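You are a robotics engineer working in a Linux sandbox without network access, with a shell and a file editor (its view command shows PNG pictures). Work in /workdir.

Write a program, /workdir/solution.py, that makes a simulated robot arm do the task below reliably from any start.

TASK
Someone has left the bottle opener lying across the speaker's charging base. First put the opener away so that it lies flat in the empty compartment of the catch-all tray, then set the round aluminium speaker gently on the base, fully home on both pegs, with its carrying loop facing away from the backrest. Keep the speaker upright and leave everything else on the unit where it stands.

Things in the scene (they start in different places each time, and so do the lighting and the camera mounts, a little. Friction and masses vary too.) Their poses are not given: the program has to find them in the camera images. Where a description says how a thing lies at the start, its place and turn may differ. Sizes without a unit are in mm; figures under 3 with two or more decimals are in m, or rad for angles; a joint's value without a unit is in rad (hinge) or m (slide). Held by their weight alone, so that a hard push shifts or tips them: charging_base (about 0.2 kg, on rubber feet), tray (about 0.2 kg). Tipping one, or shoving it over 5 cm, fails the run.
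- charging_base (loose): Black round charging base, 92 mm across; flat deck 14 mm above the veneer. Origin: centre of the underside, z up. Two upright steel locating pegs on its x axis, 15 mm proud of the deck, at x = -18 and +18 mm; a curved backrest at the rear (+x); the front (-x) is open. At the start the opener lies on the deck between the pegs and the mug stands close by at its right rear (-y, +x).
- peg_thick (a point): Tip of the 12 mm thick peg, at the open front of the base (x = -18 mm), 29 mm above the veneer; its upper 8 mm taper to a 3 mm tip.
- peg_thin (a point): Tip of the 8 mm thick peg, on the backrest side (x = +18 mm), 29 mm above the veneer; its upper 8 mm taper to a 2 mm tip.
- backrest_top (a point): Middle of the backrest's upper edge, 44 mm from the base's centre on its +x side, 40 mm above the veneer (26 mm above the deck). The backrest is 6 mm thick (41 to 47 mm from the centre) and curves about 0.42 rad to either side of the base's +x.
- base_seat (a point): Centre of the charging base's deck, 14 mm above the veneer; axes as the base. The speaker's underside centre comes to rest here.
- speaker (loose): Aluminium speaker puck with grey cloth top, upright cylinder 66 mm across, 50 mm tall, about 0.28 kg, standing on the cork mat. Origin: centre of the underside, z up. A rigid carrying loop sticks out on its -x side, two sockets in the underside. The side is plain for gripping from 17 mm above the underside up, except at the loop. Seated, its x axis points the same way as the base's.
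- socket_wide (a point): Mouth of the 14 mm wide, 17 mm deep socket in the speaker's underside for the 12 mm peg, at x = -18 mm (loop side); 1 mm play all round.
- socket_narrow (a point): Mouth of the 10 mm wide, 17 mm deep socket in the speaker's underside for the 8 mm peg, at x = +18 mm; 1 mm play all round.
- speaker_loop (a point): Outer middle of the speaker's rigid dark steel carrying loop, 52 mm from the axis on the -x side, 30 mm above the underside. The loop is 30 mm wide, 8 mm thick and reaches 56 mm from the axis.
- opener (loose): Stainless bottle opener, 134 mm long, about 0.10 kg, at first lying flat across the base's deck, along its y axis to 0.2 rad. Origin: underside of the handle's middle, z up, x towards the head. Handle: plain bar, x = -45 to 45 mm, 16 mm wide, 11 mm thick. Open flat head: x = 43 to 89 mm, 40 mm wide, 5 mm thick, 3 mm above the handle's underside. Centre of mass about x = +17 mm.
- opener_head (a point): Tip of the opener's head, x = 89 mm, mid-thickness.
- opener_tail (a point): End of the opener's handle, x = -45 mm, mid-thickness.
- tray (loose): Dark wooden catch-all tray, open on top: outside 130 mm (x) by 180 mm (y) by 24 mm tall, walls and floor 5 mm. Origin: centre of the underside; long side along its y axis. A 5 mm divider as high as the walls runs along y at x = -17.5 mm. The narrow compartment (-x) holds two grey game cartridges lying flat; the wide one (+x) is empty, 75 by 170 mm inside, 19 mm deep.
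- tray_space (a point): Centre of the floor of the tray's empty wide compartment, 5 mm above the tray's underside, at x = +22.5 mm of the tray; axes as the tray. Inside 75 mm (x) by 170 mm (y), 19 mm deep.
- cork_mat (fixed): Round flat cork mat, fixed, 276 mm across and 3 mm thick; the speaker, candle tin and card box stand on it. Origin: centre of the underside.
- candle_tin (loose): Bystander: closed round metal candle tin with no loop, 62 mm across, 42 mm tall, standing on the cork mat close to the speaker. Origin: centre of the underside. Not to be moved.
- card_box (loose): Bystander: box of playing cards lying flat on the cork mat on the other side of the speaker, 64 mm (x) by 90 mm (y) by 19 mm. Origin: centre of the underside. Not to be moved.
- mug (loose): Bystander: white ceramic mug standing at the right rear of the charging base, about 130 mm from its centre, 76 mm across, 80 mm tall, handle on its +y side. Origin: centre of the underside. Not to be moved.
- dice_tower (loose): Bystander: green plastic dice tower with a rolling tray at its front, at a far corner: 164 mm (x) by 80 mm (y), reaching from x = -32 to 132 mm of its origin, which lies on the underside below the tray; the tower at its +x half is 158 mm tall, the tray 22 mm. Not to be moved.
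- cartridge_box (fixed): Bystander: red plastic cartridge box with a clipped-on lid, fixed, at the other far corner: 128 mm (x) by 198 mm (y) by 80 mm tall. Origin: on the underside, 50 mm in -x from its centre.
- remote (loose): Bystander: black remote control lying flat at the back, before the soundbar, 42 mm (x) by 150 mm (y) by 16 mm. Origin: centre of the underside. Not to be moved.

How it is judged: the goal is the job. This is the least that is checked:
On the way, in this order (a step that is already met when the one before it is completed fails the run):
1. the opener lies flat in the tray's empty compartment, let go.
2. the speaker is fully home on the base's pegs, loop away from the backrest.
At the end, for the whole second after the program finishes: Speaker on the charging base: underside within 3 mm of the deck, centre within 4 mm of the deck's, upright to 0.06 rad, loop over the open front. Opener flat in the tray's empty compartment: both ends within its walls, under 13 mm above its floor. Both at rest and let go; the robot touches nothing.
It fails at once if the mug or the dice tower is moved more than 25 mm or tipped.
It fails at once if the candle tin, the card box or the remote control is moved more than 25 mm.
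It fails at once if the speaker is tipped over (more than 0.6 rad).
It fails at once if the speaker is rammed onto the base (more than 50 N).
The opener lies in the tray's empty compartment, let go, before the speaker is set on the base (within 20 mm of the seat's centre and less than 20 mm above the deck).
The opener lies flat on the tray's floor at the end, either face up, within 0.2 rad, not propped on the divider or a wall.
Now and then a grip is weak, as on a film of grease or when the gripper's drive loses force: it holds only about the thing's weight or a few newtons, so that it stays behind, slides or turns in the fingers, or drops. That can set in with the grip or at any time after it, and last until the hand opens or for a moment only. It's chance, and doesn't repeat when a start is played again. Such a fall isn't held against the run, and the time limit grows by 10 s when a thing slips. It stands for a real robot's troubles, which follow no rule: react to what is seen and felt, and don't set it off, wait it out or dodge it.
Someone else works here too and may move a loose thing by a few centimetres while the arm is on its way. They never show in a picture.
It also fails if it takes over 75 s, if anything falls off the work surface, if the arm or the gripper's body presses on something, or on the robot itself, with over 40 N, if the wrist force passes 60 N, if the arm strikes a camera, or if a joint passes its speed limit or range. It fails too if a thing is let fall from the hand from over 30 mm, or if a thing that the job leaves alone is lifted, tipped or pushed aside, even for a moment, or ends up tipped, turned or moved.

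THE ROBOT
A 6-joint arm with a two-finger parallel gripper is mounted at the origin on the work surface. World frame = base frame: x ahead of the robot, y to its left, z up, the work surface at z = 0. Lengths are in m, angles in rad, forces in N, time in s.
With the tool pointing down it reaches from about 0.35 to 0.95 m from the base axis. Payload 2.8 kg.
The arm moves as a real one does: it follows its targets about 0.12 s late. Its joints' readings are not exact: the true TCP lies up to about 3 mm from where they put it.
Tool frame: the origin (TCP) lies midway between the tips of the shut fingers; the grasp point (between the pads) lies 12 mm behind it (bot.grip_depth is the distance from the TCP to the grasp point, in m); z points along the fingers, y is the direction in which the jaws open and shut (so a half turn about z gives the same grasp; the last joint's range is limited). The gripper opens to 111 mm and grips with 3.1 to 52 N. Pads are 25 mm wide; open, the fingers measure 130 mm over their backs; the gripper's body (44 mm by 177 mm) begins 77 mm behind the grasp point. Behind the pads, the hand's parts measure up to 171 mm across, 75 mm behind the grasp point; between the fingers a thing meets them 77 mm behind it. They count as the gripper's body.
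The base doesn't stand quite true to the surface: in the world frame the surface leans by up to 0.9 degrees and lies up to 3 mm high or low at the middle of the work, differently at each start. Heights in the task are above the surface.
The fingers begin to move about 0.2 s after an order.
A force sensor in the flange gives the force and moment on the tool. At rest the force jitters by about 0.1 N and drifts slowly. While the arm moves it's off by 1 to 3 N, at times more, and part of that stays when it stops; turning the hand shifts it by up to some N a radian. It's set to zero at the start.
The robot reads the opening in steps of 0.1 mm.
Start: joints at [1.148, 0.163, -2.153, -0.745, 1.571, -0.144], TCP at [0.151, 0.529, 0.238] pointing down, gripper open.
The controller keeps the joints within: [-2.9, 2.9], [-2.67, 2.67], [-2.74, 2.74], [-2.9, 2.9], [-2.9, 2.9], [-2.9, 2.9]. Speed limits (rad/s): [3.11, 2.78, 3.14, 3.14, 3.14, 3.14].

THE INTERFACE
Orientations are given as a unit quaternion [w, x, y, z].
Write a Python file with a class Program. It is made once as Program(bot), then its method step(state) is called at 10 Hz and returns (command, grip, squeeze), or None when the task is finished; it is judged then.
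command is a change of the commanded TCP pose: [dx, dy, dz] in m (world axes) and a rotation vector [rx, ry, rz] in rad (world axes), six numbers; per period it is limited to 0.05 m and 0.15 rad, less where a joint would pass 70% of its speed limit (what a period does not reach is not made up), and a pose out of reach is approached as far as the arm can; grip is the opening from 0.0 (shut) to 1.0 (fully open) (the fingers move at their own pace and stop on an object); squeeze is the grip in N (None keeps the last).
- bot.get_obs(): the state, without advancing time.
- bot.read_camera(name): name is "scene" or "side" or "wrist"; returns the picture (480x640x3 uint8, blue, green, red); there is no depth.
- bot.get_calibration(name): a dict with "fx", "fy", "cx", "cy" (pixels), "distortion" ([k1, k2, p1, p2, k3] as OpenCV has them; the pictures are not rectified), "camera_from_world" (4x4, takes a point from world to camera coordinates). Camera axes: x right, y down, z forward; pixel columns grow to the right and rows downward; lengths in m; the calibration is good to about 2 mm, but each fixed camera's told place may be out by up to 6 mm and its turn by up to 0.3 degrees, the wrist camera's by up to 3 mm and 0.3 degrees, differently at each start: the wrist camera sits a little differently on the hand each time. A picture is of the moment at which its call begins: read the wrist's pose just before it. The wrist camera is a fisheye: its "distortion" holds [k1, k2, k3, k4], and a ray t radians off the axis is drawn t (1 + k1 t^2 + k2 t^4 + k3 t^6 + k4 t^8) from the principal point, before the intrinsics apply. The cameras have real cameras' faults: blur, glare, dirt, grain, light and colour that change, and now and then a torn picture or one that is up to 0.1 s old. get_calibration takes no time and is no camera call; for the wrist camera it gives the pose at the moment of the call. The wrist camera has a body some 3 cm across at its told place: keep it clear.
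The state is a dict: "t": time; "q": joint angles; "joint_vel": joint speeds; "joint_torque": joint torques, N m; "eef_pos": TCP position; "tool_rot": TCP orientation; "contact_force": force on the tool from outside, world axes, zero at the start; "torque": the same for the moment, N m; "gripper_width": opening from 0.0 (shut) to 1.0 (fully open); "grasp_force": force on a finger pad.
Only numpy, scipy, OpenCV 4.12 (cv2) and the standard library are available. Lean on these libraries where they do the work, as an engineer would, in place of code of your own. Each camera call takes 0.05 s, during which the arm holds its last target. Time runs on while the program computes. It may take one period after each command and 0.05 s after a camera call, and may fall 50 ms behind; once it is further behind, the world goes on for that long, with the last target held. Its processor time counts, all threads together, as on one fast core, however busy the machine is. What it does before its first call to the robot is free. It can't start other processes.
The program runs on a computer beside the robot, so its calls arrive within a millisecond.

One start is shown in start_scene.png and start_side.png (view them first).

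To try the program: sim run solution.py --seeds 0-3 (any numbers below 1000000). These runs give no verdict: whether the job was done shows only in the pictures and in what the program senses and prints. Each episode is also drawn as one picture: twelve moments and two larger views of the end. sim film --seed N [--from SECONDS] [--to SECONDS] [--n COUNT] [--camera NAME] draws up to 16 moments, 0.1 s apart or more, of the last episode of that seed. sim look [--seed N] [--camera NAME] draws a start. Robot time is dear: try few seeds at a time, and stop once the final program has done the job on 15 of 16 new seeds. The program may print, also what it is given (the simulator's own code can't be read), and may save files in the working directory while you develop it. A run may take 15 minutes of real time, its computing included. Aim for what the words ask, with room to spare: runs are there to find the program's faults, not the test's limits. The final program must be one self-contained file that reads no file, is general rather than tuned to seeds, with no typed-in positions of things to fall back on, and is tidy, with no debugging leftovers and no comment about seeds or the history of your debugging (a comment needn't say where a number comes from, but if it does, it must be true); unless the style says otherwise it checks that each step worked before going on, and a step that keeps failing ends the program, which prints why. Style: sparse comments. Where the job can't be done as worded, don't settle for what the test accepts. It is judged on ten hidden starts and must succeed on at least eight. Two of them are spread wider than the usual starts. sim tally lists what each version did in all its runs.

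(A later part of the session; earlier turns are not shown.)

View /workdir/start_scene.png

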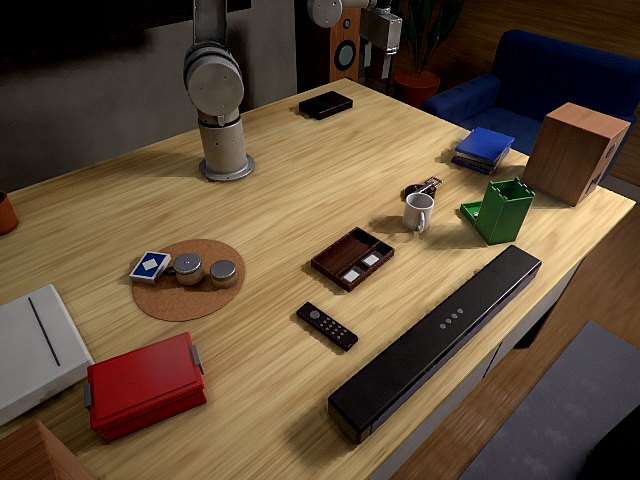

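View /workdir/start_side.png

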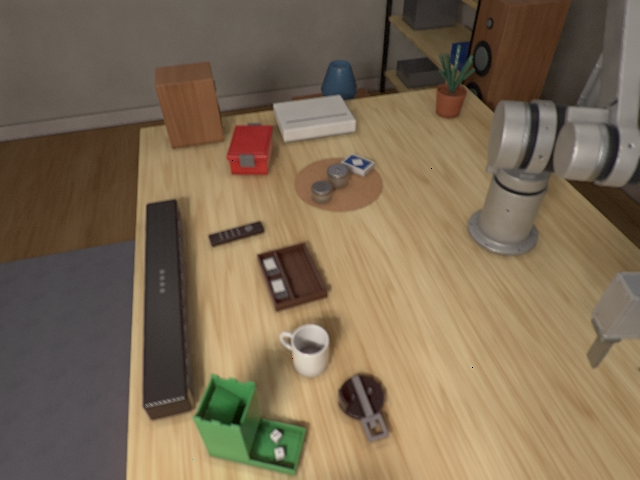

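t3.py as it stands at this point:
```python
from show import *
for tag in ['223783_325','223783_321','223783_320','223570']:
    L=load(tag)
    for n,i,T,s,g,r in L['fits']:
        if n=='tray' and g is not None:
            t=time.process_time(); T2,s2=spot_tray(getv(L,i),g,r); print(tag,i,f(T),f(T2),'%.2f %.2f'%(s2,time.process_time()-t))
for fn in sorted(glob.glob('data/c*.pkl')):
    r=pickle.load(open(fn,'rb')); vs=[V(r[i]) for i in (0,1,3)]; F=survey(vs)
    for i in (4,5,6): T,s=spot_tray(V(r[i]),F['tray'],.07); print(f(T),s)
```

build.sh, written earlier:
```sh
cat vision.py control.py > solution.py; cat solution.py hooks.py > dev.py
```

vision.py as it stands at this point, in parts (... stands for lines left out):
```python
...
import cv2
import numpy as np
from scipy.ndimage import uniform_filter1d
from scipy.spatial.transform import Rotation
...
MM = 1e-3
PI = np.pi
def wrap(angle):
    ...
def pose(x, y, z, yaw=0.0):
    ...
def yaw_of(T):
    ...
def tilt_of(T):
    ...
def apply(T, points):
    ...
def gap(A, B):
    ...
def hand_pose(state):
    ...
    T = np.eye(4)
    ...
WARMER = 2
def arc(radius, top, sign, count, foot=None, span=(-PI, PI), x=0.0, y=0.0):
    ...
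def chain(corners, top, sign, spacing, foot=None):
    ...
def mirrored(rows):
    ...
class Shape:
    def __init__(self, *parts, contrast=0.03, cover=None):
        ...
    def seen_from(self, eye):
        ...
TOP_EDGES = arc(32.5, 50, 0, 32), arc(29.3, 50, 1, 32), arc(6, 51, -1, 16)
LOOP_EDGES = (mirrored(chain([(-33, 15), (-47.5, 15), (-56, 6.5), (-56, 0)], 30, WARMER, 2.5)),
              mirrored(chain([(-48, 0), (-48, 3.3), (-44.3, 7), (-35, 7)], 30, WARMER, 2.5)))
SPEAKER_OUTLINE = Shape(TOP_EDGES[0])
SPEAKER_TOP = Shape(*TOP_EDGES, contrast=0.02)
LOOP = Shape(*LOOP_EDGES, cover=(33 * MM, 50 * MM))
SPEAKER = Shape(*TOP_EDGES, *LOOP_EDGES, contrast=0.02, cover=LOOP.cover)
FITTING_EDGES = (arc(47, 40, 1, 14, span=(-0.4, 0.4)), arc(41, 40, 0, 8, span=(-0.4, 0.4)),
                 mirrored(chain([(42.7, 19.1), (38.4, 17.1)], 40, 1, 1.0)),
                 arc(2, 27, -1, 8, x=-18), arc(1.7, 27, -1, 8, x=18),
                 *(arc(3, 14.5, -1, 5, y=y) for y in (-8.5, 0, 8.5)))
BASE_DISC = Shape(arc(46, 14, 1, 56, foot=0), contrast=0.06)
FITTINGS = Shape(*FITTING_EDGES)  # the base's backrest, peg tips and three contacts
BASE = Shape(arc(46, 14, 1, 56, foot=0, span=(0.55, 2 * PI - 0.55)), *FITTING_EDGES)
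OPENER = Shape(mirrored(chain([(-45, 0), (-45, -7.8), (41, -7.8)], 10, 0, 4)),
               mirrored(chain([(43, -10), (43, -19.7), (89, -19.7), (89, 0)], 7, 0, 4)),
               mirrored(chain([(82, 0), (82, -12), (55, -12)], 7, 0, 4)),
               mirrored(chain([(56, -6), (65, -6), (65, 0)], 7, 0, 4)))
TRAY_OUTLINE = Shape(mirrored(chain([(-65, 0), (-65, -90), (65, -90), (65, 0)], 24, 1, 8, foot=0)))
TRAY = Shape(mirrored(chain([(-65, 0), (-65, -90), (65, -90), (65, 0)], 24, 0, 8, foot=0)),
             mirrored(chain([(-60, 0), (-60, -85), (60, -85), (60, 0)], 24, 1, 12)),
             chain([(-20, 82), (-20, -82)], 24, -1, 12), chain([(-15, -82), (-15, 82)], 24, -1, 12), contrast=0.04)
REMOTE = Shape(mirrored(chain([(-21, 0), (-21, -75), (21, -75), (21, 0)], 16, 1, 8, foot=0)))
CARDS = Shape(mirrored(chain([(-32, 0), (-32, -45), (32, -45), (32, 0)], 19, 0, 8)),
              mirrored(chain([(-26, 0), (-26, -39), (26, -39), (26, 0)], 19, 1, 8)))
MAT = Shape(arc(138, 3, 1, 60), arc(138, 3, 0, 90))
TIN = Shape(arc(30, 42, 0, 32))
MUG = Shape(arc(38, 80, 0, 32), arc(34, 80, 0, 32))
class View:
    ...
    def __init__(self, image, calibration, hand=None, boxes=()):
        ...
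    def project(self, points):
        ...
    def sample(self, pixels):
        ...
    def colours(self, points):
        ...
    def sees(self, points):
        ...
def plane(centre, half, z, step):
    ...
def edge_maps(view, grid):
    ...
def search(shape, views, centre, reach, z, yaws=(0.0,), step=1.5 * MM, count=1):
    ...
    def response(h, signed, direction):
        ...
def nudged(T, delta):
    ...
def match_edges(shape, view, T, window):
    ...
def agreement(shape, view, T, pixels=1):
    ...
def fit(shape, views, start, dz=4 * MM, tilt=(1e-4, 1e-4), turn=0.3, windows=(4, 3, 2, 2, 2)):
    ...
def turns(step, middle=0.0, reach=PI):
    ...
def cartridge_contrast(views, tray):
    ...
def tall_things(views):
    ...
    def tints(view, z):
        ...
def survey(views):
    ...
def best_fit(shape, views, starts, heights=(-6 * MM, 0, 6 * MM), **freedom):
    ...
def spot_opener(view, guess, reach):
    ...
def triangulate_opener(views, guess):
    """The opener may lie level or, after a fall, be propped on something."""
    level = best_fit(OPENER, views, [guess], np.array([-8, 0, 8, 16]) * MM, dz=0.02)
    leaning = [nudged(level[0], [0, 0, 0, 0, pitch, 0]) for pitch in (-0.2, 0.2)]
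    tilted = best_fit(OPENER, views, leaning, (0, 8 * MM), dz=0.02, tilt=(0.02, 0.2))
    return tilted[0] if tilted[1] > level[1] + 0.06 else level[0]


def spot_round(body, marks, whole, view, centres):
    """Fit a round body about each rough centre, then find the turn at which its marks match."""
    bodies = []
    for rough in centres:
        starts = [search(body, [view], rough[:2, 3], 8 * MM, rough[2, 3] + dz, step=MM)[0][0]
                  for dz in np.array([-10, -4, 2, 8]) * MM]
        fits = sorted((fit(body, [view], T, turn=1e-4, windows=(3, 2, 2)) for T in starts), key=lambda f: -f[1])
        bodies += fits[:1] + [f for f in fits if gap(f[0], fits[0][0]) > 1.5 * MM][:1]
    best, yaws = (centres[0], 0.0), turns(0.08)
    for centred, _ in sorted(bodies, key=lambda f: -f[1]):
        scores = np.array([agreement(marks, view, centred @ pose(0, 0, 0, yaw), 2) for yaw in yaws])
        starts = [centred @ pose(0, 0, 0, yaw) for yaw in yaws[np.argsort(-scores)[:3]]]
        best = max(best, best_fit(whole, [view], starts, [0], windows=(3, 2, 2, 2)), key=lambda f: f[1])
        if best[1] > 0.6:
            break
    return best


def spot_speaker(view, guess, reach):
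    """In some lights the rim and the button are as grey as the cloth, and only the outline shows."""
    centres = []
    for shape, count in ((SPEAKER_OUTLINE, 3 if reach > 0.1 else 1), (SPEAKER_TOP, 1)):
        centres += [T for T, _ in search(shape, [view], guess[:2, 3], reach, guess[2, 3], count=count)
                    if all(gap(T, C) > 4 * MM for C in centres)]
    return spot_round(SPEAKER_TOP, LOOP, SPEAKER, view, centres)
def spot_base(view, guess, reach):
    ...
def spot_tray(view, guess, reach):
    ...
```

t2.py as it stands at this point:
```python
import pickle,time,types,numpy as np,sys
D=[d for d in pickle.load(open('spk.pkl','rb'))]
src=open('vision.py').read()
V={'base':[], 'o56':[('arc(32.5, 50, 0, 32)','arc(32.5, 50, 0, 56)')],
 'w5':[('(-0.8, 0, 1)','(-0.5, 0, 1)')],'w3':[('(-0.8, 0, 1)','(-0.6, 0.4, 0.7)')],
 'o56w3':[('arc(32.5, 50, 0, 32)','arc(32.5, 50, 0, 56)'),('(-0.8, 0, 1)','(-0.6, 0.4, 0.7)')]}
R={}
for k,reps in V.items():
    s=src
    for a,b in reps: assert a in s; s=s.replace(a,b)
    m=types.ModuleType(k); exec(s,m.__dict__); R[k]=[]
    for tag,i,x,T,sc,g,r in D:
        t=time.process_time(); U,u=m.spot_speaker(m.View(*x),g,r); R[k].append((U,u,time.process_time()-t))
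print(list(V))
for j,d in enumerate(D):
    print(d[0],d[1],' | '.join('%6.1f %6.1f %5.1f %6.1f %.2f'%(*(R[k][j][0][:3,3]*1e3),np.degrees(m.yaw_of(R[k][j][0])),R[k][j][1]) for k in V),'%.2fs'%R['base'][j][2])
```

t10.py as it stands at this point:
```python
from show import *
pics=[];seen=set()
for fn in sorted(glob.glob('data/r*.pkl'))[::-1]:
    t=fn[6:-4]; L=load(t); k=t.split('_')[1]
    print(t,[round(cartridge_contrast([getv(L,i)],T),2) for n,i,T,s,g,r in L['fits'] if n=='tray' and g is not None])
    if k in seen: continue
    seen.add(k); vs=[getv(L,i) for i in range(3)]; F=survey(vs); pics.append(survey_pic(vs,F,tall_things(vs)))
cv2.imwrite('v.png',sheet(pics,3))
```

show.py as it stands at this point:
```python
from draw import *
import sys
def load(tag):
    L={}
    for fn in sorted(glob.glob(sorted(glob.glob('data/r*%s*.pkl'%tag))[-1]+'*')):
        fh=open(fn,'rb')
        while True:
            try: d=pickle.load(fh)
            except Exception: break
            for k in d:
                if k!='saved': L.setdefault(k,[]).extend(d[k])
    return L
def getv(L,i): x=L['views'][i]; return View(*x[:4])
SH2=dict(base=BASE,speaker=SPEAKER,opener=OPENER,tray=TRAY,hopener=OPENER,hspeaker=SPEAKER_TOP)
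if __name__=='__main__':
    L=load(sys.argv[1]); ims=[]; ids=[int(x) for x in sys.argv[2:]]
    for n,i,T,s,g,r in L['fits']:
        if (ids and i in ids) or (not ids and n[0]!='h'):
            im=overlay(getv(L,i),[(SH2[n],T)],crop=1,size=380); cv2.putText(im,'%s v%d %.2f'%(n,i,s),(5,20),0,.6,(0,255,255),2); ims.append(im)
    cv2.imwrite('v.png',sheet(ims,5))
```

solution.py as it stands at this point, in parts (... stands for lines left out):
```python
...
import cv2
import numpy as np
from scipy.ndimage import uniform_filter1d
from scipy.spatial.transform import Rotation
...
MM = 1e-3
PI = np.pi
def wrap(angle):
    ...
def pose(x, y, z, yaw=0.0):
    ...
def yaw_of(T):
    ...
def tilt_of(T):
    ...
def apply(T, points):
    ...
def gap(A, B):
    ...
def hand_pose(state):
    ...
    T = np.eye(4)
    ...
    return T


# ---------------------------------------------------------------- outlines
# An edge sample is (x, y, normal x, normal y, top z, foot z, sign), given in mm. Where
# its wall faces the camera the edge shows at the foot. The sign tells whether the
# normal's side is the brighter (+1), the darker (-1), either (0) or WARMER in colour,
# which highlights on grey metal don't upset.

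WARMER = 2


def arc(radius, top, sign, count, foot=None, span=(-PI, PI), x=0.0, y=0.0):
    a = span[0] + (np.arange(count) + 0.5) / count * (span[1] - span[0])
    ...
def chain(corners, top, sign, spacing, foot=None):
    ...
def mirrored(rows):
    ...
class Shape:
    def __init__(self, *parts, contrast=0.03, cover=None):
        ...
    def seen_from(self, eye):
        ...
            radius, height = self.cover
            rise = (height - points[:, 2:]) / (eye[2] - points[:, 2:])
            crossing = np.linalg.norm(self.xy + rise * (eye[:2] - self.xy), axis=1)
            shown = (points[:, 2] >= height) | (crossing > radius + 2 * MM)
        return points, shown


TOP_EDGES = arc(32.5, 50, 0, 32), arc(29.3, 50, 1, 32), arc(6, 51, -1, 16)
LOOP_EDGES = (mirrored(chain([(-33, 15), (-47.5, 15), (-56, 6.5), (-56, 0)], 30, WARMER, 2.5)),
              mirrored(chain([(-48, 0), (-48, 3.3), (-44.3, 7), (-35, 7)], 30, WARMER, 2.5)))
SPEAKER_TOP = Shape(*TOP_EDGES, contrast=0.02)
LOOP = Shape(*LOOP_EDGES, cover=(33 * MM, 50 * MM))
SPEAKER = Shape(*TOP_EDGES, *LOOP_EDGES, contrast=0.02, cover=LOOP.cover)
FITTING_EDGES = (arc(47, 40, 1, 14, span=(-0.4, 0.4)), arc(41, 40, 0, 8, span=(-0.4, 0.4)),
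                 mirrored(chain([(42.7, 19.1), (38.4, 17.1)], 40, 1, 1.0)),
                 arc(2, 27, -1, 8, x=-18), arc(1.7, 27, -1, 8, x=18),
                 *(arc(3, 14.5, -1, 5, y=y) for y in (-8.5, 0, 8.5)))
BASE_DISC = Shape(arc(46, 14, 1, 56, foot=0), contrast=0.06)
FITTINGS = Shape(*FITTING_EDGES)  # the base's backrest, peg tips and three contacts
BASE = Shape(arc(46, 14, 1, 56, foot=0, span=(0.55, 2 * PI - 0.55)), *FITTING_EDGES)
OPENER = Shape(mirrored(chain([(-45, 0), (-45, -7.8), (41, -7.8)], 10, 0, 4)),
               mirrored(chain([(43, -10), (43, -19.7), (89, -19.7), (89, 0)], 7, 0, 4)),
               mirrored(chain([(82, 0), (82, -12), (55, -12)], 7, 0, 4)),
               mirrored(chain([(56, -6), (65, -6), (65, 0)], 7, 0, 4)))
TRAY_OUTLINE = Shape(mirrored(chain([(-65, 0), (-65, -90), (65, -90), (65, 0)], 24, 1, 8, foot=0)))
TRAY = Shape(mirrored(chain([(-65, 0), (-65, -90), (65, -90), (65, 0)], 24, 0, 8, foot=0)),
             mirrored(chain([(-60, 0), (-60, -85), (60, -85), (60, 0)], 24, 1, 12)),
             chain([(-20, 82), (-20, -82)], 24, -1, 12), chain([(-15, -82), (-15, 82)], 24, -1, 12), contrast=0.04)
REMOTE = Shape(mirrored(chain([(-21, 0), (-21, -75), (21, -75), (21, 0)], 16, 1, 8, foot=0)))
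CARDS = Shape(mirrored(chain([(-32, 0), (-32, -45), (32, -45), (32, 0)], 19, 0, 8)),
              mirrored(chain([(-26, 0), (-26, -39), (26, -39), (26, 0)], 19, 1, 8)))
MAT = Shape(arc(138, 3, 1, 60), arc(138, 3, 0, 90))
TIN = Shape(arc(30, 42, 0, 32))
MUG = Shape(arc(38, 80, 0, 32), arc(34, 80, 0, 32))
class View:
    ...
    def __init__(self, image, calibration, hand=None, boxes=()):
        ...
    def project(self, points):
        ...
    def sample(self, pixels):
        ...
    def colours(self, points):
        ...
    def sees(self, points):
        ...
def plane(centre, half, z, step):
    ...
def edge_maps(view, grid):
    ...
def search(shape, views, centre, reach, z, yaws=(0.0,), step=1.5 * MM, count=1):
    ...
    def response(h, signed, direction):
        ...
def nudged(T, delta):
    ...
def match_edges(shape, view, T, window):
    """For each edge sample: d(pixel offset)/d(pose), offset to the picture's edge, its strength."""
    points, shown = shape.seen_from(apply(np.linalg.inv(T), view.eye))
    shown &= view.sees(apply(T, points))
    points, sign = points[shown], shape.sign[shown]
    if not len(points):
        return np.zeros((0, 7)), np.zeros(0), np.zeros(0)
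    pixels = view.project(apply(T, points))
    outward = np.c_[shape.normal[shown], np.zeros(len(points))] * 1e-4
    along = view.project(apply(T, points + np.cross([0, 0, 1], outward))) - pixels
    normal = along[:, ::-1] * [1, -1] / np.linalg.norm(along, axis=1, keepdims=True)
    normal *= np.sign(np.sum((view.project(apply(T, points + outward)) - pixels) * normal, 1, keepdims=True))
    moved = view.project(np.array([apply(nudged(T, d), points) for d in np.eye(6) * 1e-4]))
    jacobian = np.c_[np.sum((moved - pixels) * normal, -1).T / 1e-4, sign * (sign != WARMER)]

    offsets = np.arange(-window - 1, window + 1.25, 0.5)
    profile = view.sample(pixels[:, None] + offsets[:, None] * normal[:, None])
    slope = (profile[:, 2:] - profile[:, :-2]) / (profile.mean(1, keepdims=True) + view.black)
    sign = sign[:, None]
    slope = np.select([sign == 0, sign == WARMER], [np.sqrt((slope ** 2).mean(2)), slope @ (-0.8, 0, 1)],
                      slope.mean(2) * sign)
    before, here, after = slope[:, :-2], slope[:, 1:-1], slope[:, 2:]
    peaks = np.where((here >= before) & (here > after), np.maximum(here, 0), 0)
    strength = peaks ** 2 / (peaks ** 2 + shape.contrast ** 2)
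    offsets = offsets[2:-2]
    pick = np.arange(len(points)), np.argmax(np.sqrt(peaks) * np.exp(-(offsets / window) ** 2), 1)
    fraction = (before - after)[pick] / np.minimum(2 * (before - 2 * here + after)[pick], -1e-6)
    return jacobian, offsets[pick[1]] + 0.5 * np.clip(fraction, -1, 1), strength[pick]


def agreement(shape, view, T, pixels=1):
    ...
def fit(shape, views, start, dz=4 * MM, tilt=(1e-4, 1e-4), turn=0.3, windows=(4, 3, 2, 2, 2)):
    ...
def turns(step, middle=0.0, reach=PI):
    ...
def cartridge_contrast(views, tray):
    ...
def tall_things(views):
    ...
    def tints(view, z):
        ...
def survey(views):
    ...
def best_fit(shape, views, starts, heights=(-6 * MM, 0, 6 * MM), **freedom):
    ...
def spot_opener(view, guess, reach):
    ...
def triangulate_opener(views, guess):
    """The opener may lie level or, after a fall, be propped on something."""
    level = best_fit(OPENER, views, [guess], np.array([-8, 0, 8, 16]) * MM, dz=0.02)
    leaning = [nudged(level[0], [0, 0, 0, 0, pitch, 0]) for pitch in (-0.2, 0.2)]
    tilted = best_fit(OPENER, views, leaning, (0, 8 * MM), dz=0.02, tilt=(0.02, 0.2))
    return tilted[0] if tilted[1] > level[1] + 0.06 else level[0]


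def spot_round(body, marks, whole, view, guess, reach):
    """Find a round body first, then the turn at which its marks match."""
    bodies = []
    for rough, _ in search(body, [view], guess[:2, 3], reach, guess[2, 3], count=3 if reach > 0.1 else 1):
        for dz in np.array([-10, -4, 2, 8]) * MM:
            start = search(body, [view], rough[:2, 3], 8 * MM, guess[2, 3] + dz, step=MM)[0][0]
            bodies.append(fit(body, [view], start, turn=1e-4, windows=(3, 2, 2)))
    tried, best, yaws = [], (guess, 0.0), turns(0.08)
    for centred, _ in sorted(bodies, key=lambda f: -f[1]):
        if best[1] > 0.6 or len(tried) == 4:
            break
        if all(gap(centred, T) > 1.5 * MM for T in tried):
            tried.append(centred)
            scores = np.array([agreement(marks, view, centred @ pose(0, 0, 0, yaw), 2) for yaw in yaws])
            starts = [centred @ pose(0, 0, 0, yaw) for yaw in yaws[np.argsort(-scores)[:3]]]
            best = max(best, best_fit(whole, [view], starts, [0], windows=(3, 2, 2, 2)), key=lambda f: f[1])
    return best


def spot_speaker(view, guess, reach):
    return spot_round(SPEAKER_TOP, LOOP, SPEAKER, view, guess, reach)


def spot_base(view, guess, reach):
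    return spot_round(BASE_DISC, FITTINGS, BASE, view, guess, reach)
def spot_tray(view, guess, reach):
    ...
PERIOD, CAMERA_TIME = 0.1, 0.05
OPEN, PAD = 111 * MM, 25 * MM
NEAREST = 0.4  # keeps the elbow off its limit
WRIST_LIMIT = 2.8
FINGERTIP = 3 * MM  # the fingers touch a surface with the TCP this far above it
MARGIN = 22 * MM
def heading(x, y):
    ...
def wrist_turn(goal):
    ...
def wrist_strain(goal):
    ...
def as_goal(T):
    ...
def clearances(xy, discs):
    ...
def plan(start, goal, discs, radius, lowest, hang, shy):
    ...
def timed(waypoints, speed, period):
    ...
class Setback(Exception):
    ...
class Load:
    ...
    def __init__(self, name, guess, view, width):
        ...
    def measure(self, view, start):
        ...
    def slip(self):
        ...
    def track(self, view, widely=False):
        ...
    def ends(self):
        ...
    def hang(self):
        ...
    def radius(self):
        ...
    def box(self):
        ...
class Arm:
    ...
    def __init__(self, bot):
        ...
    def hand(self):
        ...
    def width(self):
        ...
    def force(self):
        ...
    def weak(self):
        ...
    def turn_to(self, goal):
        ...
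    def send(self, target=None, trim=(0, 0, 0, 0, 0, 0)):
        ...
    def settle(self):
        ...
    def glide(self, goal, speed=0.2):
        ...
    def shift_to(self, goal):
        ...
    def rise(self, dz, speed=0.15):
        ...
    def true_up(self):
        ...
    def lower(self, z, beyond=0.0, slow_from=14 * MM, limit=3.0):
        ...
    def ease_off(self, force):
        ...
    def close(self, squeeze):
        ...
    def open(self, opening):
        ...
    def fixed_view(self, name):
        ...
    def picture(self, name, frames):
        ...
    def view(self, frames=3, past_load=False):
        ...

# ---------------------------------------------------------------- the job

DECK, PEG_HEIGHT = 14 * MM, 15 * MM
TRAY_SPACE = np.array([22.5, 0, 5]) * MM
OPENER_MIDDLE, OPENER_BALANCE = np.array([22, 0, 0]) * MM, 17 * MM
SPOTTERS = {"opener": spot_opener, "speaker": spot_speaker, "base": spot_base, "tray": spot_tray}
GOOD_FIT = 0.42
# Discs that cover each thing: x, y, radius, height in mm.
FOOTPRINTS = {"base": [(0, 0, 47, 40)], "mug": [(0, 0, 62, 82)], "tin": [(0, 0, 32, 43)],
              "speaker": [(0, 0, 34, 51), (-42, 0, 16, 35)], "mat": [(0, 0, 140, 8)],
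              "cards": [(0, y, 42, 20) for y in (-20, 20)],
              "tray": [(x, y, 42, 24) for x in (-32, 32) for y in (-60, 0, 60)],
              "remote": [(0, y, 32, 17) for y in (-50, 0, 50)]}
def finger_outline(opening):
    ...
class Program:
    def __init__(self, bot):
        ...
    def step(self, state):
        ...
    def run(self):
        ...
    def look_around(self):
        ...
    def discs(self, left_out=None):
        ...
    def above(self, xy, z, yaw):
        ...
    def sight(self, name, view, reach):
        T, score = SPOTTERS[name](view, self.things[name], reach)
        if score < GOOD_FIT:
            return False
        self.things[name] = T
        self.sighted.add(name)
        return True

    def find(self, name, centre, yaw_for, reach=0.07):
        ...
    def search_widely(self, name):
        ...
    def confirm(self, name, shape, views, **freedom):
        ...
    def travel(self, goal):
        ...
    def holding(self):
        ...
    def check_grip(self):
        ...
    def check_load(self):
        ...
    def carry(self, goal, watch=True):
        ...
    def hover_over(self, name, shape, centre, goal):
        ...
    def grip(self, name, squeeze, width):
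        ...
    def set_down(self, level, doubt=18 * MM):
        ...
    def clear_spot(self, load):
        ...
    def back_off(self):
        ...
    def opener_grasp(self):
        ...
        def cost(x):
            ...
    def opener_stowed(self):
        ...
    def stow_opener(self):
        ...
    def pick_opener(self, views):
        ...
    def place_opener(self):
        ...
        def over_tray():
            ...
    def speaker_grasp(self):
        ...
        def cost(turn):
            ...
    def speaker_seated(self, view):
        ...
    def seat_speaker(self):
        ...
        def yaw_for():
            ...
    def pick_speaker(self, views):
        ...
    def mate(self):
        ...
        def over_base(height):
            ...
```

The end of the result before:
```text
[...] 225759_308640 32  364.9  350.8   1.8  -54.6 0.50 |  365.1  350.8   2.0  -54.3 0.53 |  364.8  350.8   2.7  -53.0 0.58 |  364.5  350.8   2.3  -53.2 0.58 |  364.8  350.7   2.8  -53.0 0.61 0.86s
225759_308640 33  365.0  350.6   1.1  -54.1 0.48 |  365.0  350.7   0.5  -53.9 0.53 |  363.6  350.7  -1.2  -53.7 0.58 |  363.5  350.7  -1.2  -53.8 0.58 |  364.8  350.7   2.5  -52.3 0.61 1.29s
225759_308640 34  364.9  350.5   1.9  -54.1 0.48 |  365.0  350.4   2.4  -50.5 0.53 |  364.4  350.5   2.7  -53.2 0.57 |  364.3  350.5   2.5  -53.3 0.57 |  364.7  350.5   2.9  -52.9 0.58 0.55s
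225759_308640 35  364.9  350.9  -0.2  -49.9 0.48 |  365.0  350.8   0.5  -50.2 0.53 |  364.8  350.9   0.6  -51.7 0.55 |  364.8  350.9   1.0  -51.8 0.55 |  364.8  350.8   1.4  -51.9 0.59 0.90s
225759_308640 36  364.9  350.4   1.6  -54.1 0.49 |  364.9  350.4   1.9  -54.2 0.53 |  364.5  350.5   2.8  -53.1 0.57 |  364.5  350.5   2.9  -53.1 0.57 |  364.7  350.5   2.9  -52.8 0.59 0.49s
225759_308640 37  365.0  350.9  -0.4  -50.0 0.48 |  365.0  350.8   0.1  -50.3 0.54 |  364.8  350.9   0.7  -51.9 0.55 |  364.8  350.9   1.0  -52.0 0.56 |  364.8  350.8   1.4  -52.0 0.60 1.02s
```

```bash
cd /workdir && python3 - <<'E'
s=open('vision.py').read()
old=s[s.index('def spot_round'):s.index('def spot_speaker')]
new='''def spot_round(body, marks, whole, view, centres):
    """Fit a round body about each rough centre, then find the turn at which its marks match."""
    bodies = []
    for rough in centres:
        for dz in np.array([-10, -4, 2, 8]) * MM:
            start = search(body, [view], rough[:2, 3], 8 * MM, rough[2, 3] + dz, step=MM)[0][0]
            bodies.append(fit(body, [view], start, turn=1e-4, windows=(3, 2, 2)))
    tried, best, yaws = [], (centres[0], 0.0), turns(0.08)
    for centred, _ in sorted(bodies, key=lambda f: -f[1]):
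        if best[1] > 0.6 or len(tried) == 6:
            break
        if all(gap(centred, T) > 1.5 * MM for T in tried):
            tried.append(centred)
            scores = np.array([agreement(marks, view, centred @ pose(0, 0, 0, yaw), 2) for yaw in yaws])
            starts = [centred @ pose(0, 0, 0, yaw) for yaw in yaws[np.argsort(-scores)[:3]]]
            best = max(best, best_fit(whole, [view], starts, [0], windows=(3, 2, 2, 2)), key=lambda f: f[1])
    return best


'''
s=s.replace(old,new).replace('arc(32.5, 50, 0, 32)','arc(32.5, 50, 0, 56)').replace('(-0.8, 0, 1)','(-0.6, 0.4, 0.7)')
s=s.replace("# which highlights on grey metal don't upset.","# which highlights on grey metal upset less.")
open('vision.py','w').write(s)
c=open('control.py').read()
c=c.replace('GOOD_FIT = 0.42','GOOD_FIT = {"opener": 0.42, "speaker": 0.47, "base": 0.42, "tray": 0.42}').replace('score < GOOD_FIT:','score < GOOD_FIT[name]:')
open('control.py','w').write(c)
E
sh build.sh; awk 'length>120' solution.py; grep -n GOOD_FIT solution.py
cat > t3.py <<'E'
from show import *
import vision, vision_v1 as o, os
for tag,i,x,T,s,g,r in pickle.load(open('spk.pkl','rb')):
    U,u=vision.spot_speaker(View(*x),g,r)
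    if u<.62 or gap(U,T)>1e-3: print(tag,i,f(U),'%.2f'%u)
mins={}
for fn in sorted(glob.glob('data/r*.pkl')):
    tag=os.path.basename(fn)[1:-4]; L=load(tag)
    for n,i,T,s,g,r in L.get('fits',[]):
        if g is not None and n!='speaker': mins.setdefault(n,[]).append(round(float(s),2))
        if n=='base' and g is not None:
            A,a=vision.spot_base(getv(L,i),g,r); B,b=o.spot_base(o.View(*L['views'][i][:4]),g,r)
            if np.abs(A-B).max()>1e-6: print('base differs',tag,i,f(A),f(B))
for n in mins: print(n,sorted(mins[n])[:25],len(mins[n]))
E
python3 t3.py; sim run dev.py --seeds 111 2>&1 | tail -40
```

```text
688:GOOD_FIT = {"opener": 0.42, "speaker": 0.47, "base": 0.42, "tray": 0.42}
755:        if score < GOOD_FIT[name]:
224132_348716 28 (552.6 -84.7 1.2 | -121.8 t0.0) 0.59
224132_348716 29 (551.8 -81.6 1.3 | -121.3 t0.0) 0.56
224133_300992 34 (696.5 -121.6 -10.9 | -105.2 t0.0) 0.36
224133_300992 35 (693.9 -129.3 -5.1 | 4.1 t0.0) 0.43
224133_300992 36 (664.5 -237.6 -2.8 | -5.1 t0.0) 0.26
224133_300992 37 (694.2 -128.9 -4.1 | 4.5 t0.0) 0.40
224133_300992 38 (666.4 -238.9 -9.0 | 38.1 t0.0) 0.29
224133_300992 39 (694.0 -129.0 -4.4 | 4.4 t0.0) 0.42
224622_348716 36 (552.4 -84.1 1.1 | -121.4 t0.0) 0.60
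224622_348716 37 (552.0 -81.6 0.6 | -121.1 t0.0) 0.56
225759_308640 32 (364.8 350.7 2.8 | -53.0 t0.0) 0.61
225759_308640 33 (364.8 350.7 2.5 | -52.3 t0.0) 0.61
225759_308640 34 (364.7 350.5 2.9 | -52.9 t0.0) 0.58
225759_308640 35 (364.8 350.8 1.4 | -51.9 t0.0) 0.59
225759_308640 36 (364.7 350.5 2.9 | -52.8 t0.0) 0.59
225759_308640 37 (364.8 350.8 1.4 | -52.0 t0.0) 0.60
opener [0.55, 0.55, 0.57, 0.57, 0.57, 0.58, 0.59, 0.59, 0.6, 0.6, 0.61, 0.61, 0.62, 0.62, 0.63, 0.63, 0.63, 0.63, 0.63, 0.64, 0.64, 0.64, 0.64, 0.64, 0.65] 57
base [0.27, 0.27, 0.29, 0.29, 0.3, 0.55, 0.56, 0.56, 0.56, 0.57, 0.58, 0.58, 0.59, 0.59, 0.59, 0.6, 0.6, 0.61, 0.62, 0.62, 0.62, 0.63, 0.64, 0.64, 0.64] 63
tray [0.49, 0.51, 0.51, 0.55, 0.57, 0.59, 0.61, 0.61, 0.61, 0.62, 0.62, 0.62, 0.62, 0.63, 0.64, 0.64, 0.65, 0.65, 0.65, 0.65, 0.65, 0.65, 0.66, 0.66, 0.66] 42
seed 111: ran (40.65 s, 1.7 s of it while the program computed)
  peaks (forces smoothed over 0.04 s; joint_speed as a share of its limit): {'wrist_N': 9.29, 'joint_speed': 0.51}
  printed:
    log 226253_308640
    5.2 spot opener v3 (512.9 -337.1 2.0 | 101.6 t0.0) 0.66
    5.2 spot base v3 (515.5 -349.4 2.3 | 9.3 t0.0) 0.72
    6.7 confirm opener v4 True (513.0 -338.2 18.9 | 101.2 t0.0) 0.65 -> (513.2 -338.0 18.0 | 101.2 t0.0)
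    8.8 lower False z 23.1 (expected 22.5) peak [1.2 0.8 0.7]
    9.5 grip opener v5 (-16.6 -0.5 -5.1 | 0.1 t0.0) (-15.9 -0.6 -4.8 | 0.6 t1.9) w15.7
    14.0 spot tray v28 (511.9 42.9 0.6 | 77.9 t0.0) 0.66
    15.3 confirm tray v29 True (509.1 42.5 -0.6 | 77.9 t0.0) 0.56 -> (512.0 42.6 0.7 | 77.8 t0.0)
    18.6 lower True z 13.2 (expected 10.8) peak [1.2 1.3 7.7]
    20.7 spot opener v31 (496.1 70.4 2.8 | -12.1 t0.0) 0.79
    20.7 spot tray v31 (506.6 45.0 -11.3 | 77.8 t0.0) 0.65
    22.3 spot speaker v32 (364.6 351.0 2.5 | -53.1 t0.0) 0.59
    24.6 spot speaker v33 (363.8 351.7 1.3 | -53.2 t0.0) 0.61
    25.9 confirm speaker v34 True (363.5 351.9 1.8 | -52.8 t0.0) 0.50 -> (363.8 351.7 2.2 | -53.0 t0.0)
    27.1 lower False z 28.7 (expected 29.2) peak [1.6 0.7 1.2]
    27.8 grip speaker v35 (0.7 0.7 -26.7 | -5.5 t0.1) (6.6 0.9 -24.4 | -5.6 t5.7) w65.5
    32.6 TRACK speaker v59 True True 1.5mm 0.000 0.47
    32.7 spot base v60 (514.3 -349.3 1.3 | 9.4 t0.0) 0.71
    34.0 confirm base v61 True (513.5 -349.8 0.8 | 8.8 t0.0) 0.61 -> (514.1 -349.4 2.8 | 9.4 t0.0)
    34.1 TRACK speaker v62 True True 1.5mm 0.000 0.45
    37.1 lower True z 49.9 (expected 45.0) peak [ 0.9  6.6 11.1]
    37.3 TRACK speaker v63 True True 1.5mm 0.000 0.49
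    39.2 spot speaker v64 (515.5 -350.0 18.0 | 9.5 t0.0) 0.79
    39.2 seated True (0.7 0.8 2.2 | 0.1 t0.0)
    Done: the opener is in the tray and the speaker is on its base.
seed 111 drawn, picture: /workdir/pics/film_52_111.png
1 run
```

```bash
cd /workdir && python3 - <<'E'
from show import *
L=load('226253'); ims=[]
for n,i,T,s,g,r in L['fits']:
    if i in (34,36,45,55,59,62,63,64) and 'speaker' in n:
        im=overlay(getv(L,i),[(SH2[n],T)],crop=1,size=400); cv2.putText(im,'%s v%d %.2f'%(n,i,s),(5,20),0,.6,(0,255,255),2); ims.append(im)
cv2.imwrite('v.png',sheet(ims,4))
print('\n'.join(e for e in L['ev'] if 'speaker' in e))
E
for f in $(ls data/r*.pkl | tail -22); do python3 - $f <<'E'
from show import *
L=load(sys.argv[1][6:-4]); print([e for e in L.get('ev',[]) if 'grip speaker' in e])
E
done
```

View /workdir/v.png

```text
22.3 spot speaker v32 (364.6 351.0 2.5 | -53.1 t0.0) 0.59
24.6 spot speaker v33 (363.8 351.7 1.3 | -53.2 t0.0) 0.61
25.9 confirm speaker v34 True (363.5 351.9 1.8 | -52.8 t0.0) 0.50 -> (363.8 351.7 2.2 | -53.0 t0.0)
27.8 grip speaker v35 (0.7 0.7 -26.7 | -5.5 t0.1) (6.6 0.9 -24.4 | -5.6 t5.7) w65.5
28.8 .track speaker v36 True True 0.0mm 0.000 0.38
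29.1 .track speaker v37 True False 0.0mm 0.000 0.37
29.2 .track speaker v38 True False 0.0mm 0.000 0.37
29.4 .track speaker v39 True False 0.0mm 0.000 0.37
29.5 .track speaker v40 True False 0.0mm 0.000 0.38
29.7 .track speaker v41 True False 3.0mm 0.000 0.39
29.8 .track speaker v42 True False 0.0mm 0.000 0.33
30.0 .track speaker v43 True False 0.0mm 0.000 0.34
30.1 .track speaker v44 True False 0.0mm 0.000 0.33
30.3 .track speaker v45 True False 7.8mm 0.094 0.51
30.4 .track speaker v46 True False 8.3mm 0.097 0.51
30.6 .track speaker v47 True False 1.5mm 0.000 0.40
30.7 .track speaker v48 True False 0.0mm 0.000 0.39
30.9 .track speaker v49 True False 0.0mm 0.000 0.42
31.0 .track speaker v50 True False 0.0mm 0.000 0.40
31.2 .track speaker v51 True False 0.0mm 0.000 0.43
31.3 .track speaker v52 True False 0.0mm 0.000 0.43
31.5 .track speaker v53 True False 0.0mm 0.000 0.44
31.6 .track speaker v54 True False 1.5mm 0.000 0.48
31.8 .track speaker v55 True False 1.5mm 0.000 0.47
31.9 .track speaker v56 True False 1.5mm 0.000 0.46
32.1 .track speaker v57 True False 1.5mm 0.000 0.46
32.2 .track speaker v58 True False 1.5mm 0.000 0.46
32.6 TRACK speaker v59 True True 1.5mm 0.000 0.47
34.1 TRACK speaker v62 True True 1.5mm 0.000 0.45
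37.3 TRACK speaker v63 True True 1.5mm 0.000 0.49
39.2 spot speaker v64 (515.5 -350.0 18.0 | 9.5 t0.0) 0.79
[]
[]
[]
['28.4 grip speaker v27 (-0.8 -1.3 -27.4 | -0.1 t0.1) (-4.7 -1.5 -29.3 | -0.1 t3.5) 0.64 w65.5']
['29.0 grip speaker v33 (0.2 -0.7 -27.6 | -31.5 t0.1) (2.9 -1.3 -26.4 | -31.5 t2.3) 0.52 w65.5']
['27.5 grip speaker v33 (-0.0 -0.9 -27.0 | 0.2 t0.0) (0.5 -1.0 -28.0 | 0.2 t1.1) 0.53 w65.5']
['25.1 grip speaker v25 (0.4 -1.2 -25.7 | -0.2 t0.1) (0.5 -1.4 -26.2 | -0.2 t0.3) 0.76 w65.5']
['23.6 grip speaker v28 (-0.1 0.8 -26.4 | -0.1 t0.1) (3.3 0.8 -25.4 | -0.1 t3.3) 0.62 w65.5']
['27.9 grip speaker v31 (0.3 -1.6 -27.1 | -0.2 t0.1) (0.6 -1.9 -27.9 | -0.2 t0.8) 0.80 w65.5', '42.6 grip speaker v47 (-0.6 -1.5 -26.9 | -0.1 t0.1) (0.6 -1.2 -25.5 | -0.1 t0.7) 0.32 w65.5']
[]
['28.7 grip speaker v32 (-0.1 1.3 -26.9 | -0.2 t0.0) (-1.2 1.0 -26.2 | -0.2 t1.7) 0.55 w65.5']
['25.2 grip speaker v35 (0.0 1.2 -26.3 | 8.9 t0.1) (-0.4 1.2 -27.0 | 8.9 t0.1) w65.5']
[]
['31.8 grip speaker v39 (-0.4 -1.6 -27.2 | -0.3 t0.0) (-0.5 -1.8 -28.4 | -0.3 t0.7) w65.5']
[]
['24.8 grip speaker v35 (0.2 1.4 -26.3 | 9.2 t0.1) (0.4 1.5 -26.3 | 9.2 t0.5) w65.5', '34.8 grip speaker v54 (-0.1 0.6 -27.4 | 0.4 t0.0) (4.0 1.3 -24.4 | 0.4 t2.6) w65.5']
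['29.1 grip speaker v32 (0.1 -0.2 -26.6 | -0.0 t0.0) (0.6 -0.5 -24.1 | -0.0 t0.7) w65.5']
['28.9 grip speaker v35 (0.6 -1.7 -26.7 | -8.3 t0.0) (2.3 -1.4 -25.0 | -8.3 t1.0) w65.5']
['35.7 grip speaker v33 (-0.7 0.0 -26.4 | -16.8 t0.1) (3.1 -0.5 -24.4 | -16.8 t3.3) w65.5']
['38.9 grip speaker v44 (0.3 -0.7 -26.4 | -7.7 t0.1) (0.4 -0.7 -26.6 | -7.7 t0.2) w65.5']
[]
['27.8 grip speaker v35 (0.7 0.7 -26.7 | -5.5 t0.1) (6.6 0.9 -24.4 | -5.6 t5.7) w65.5']
```

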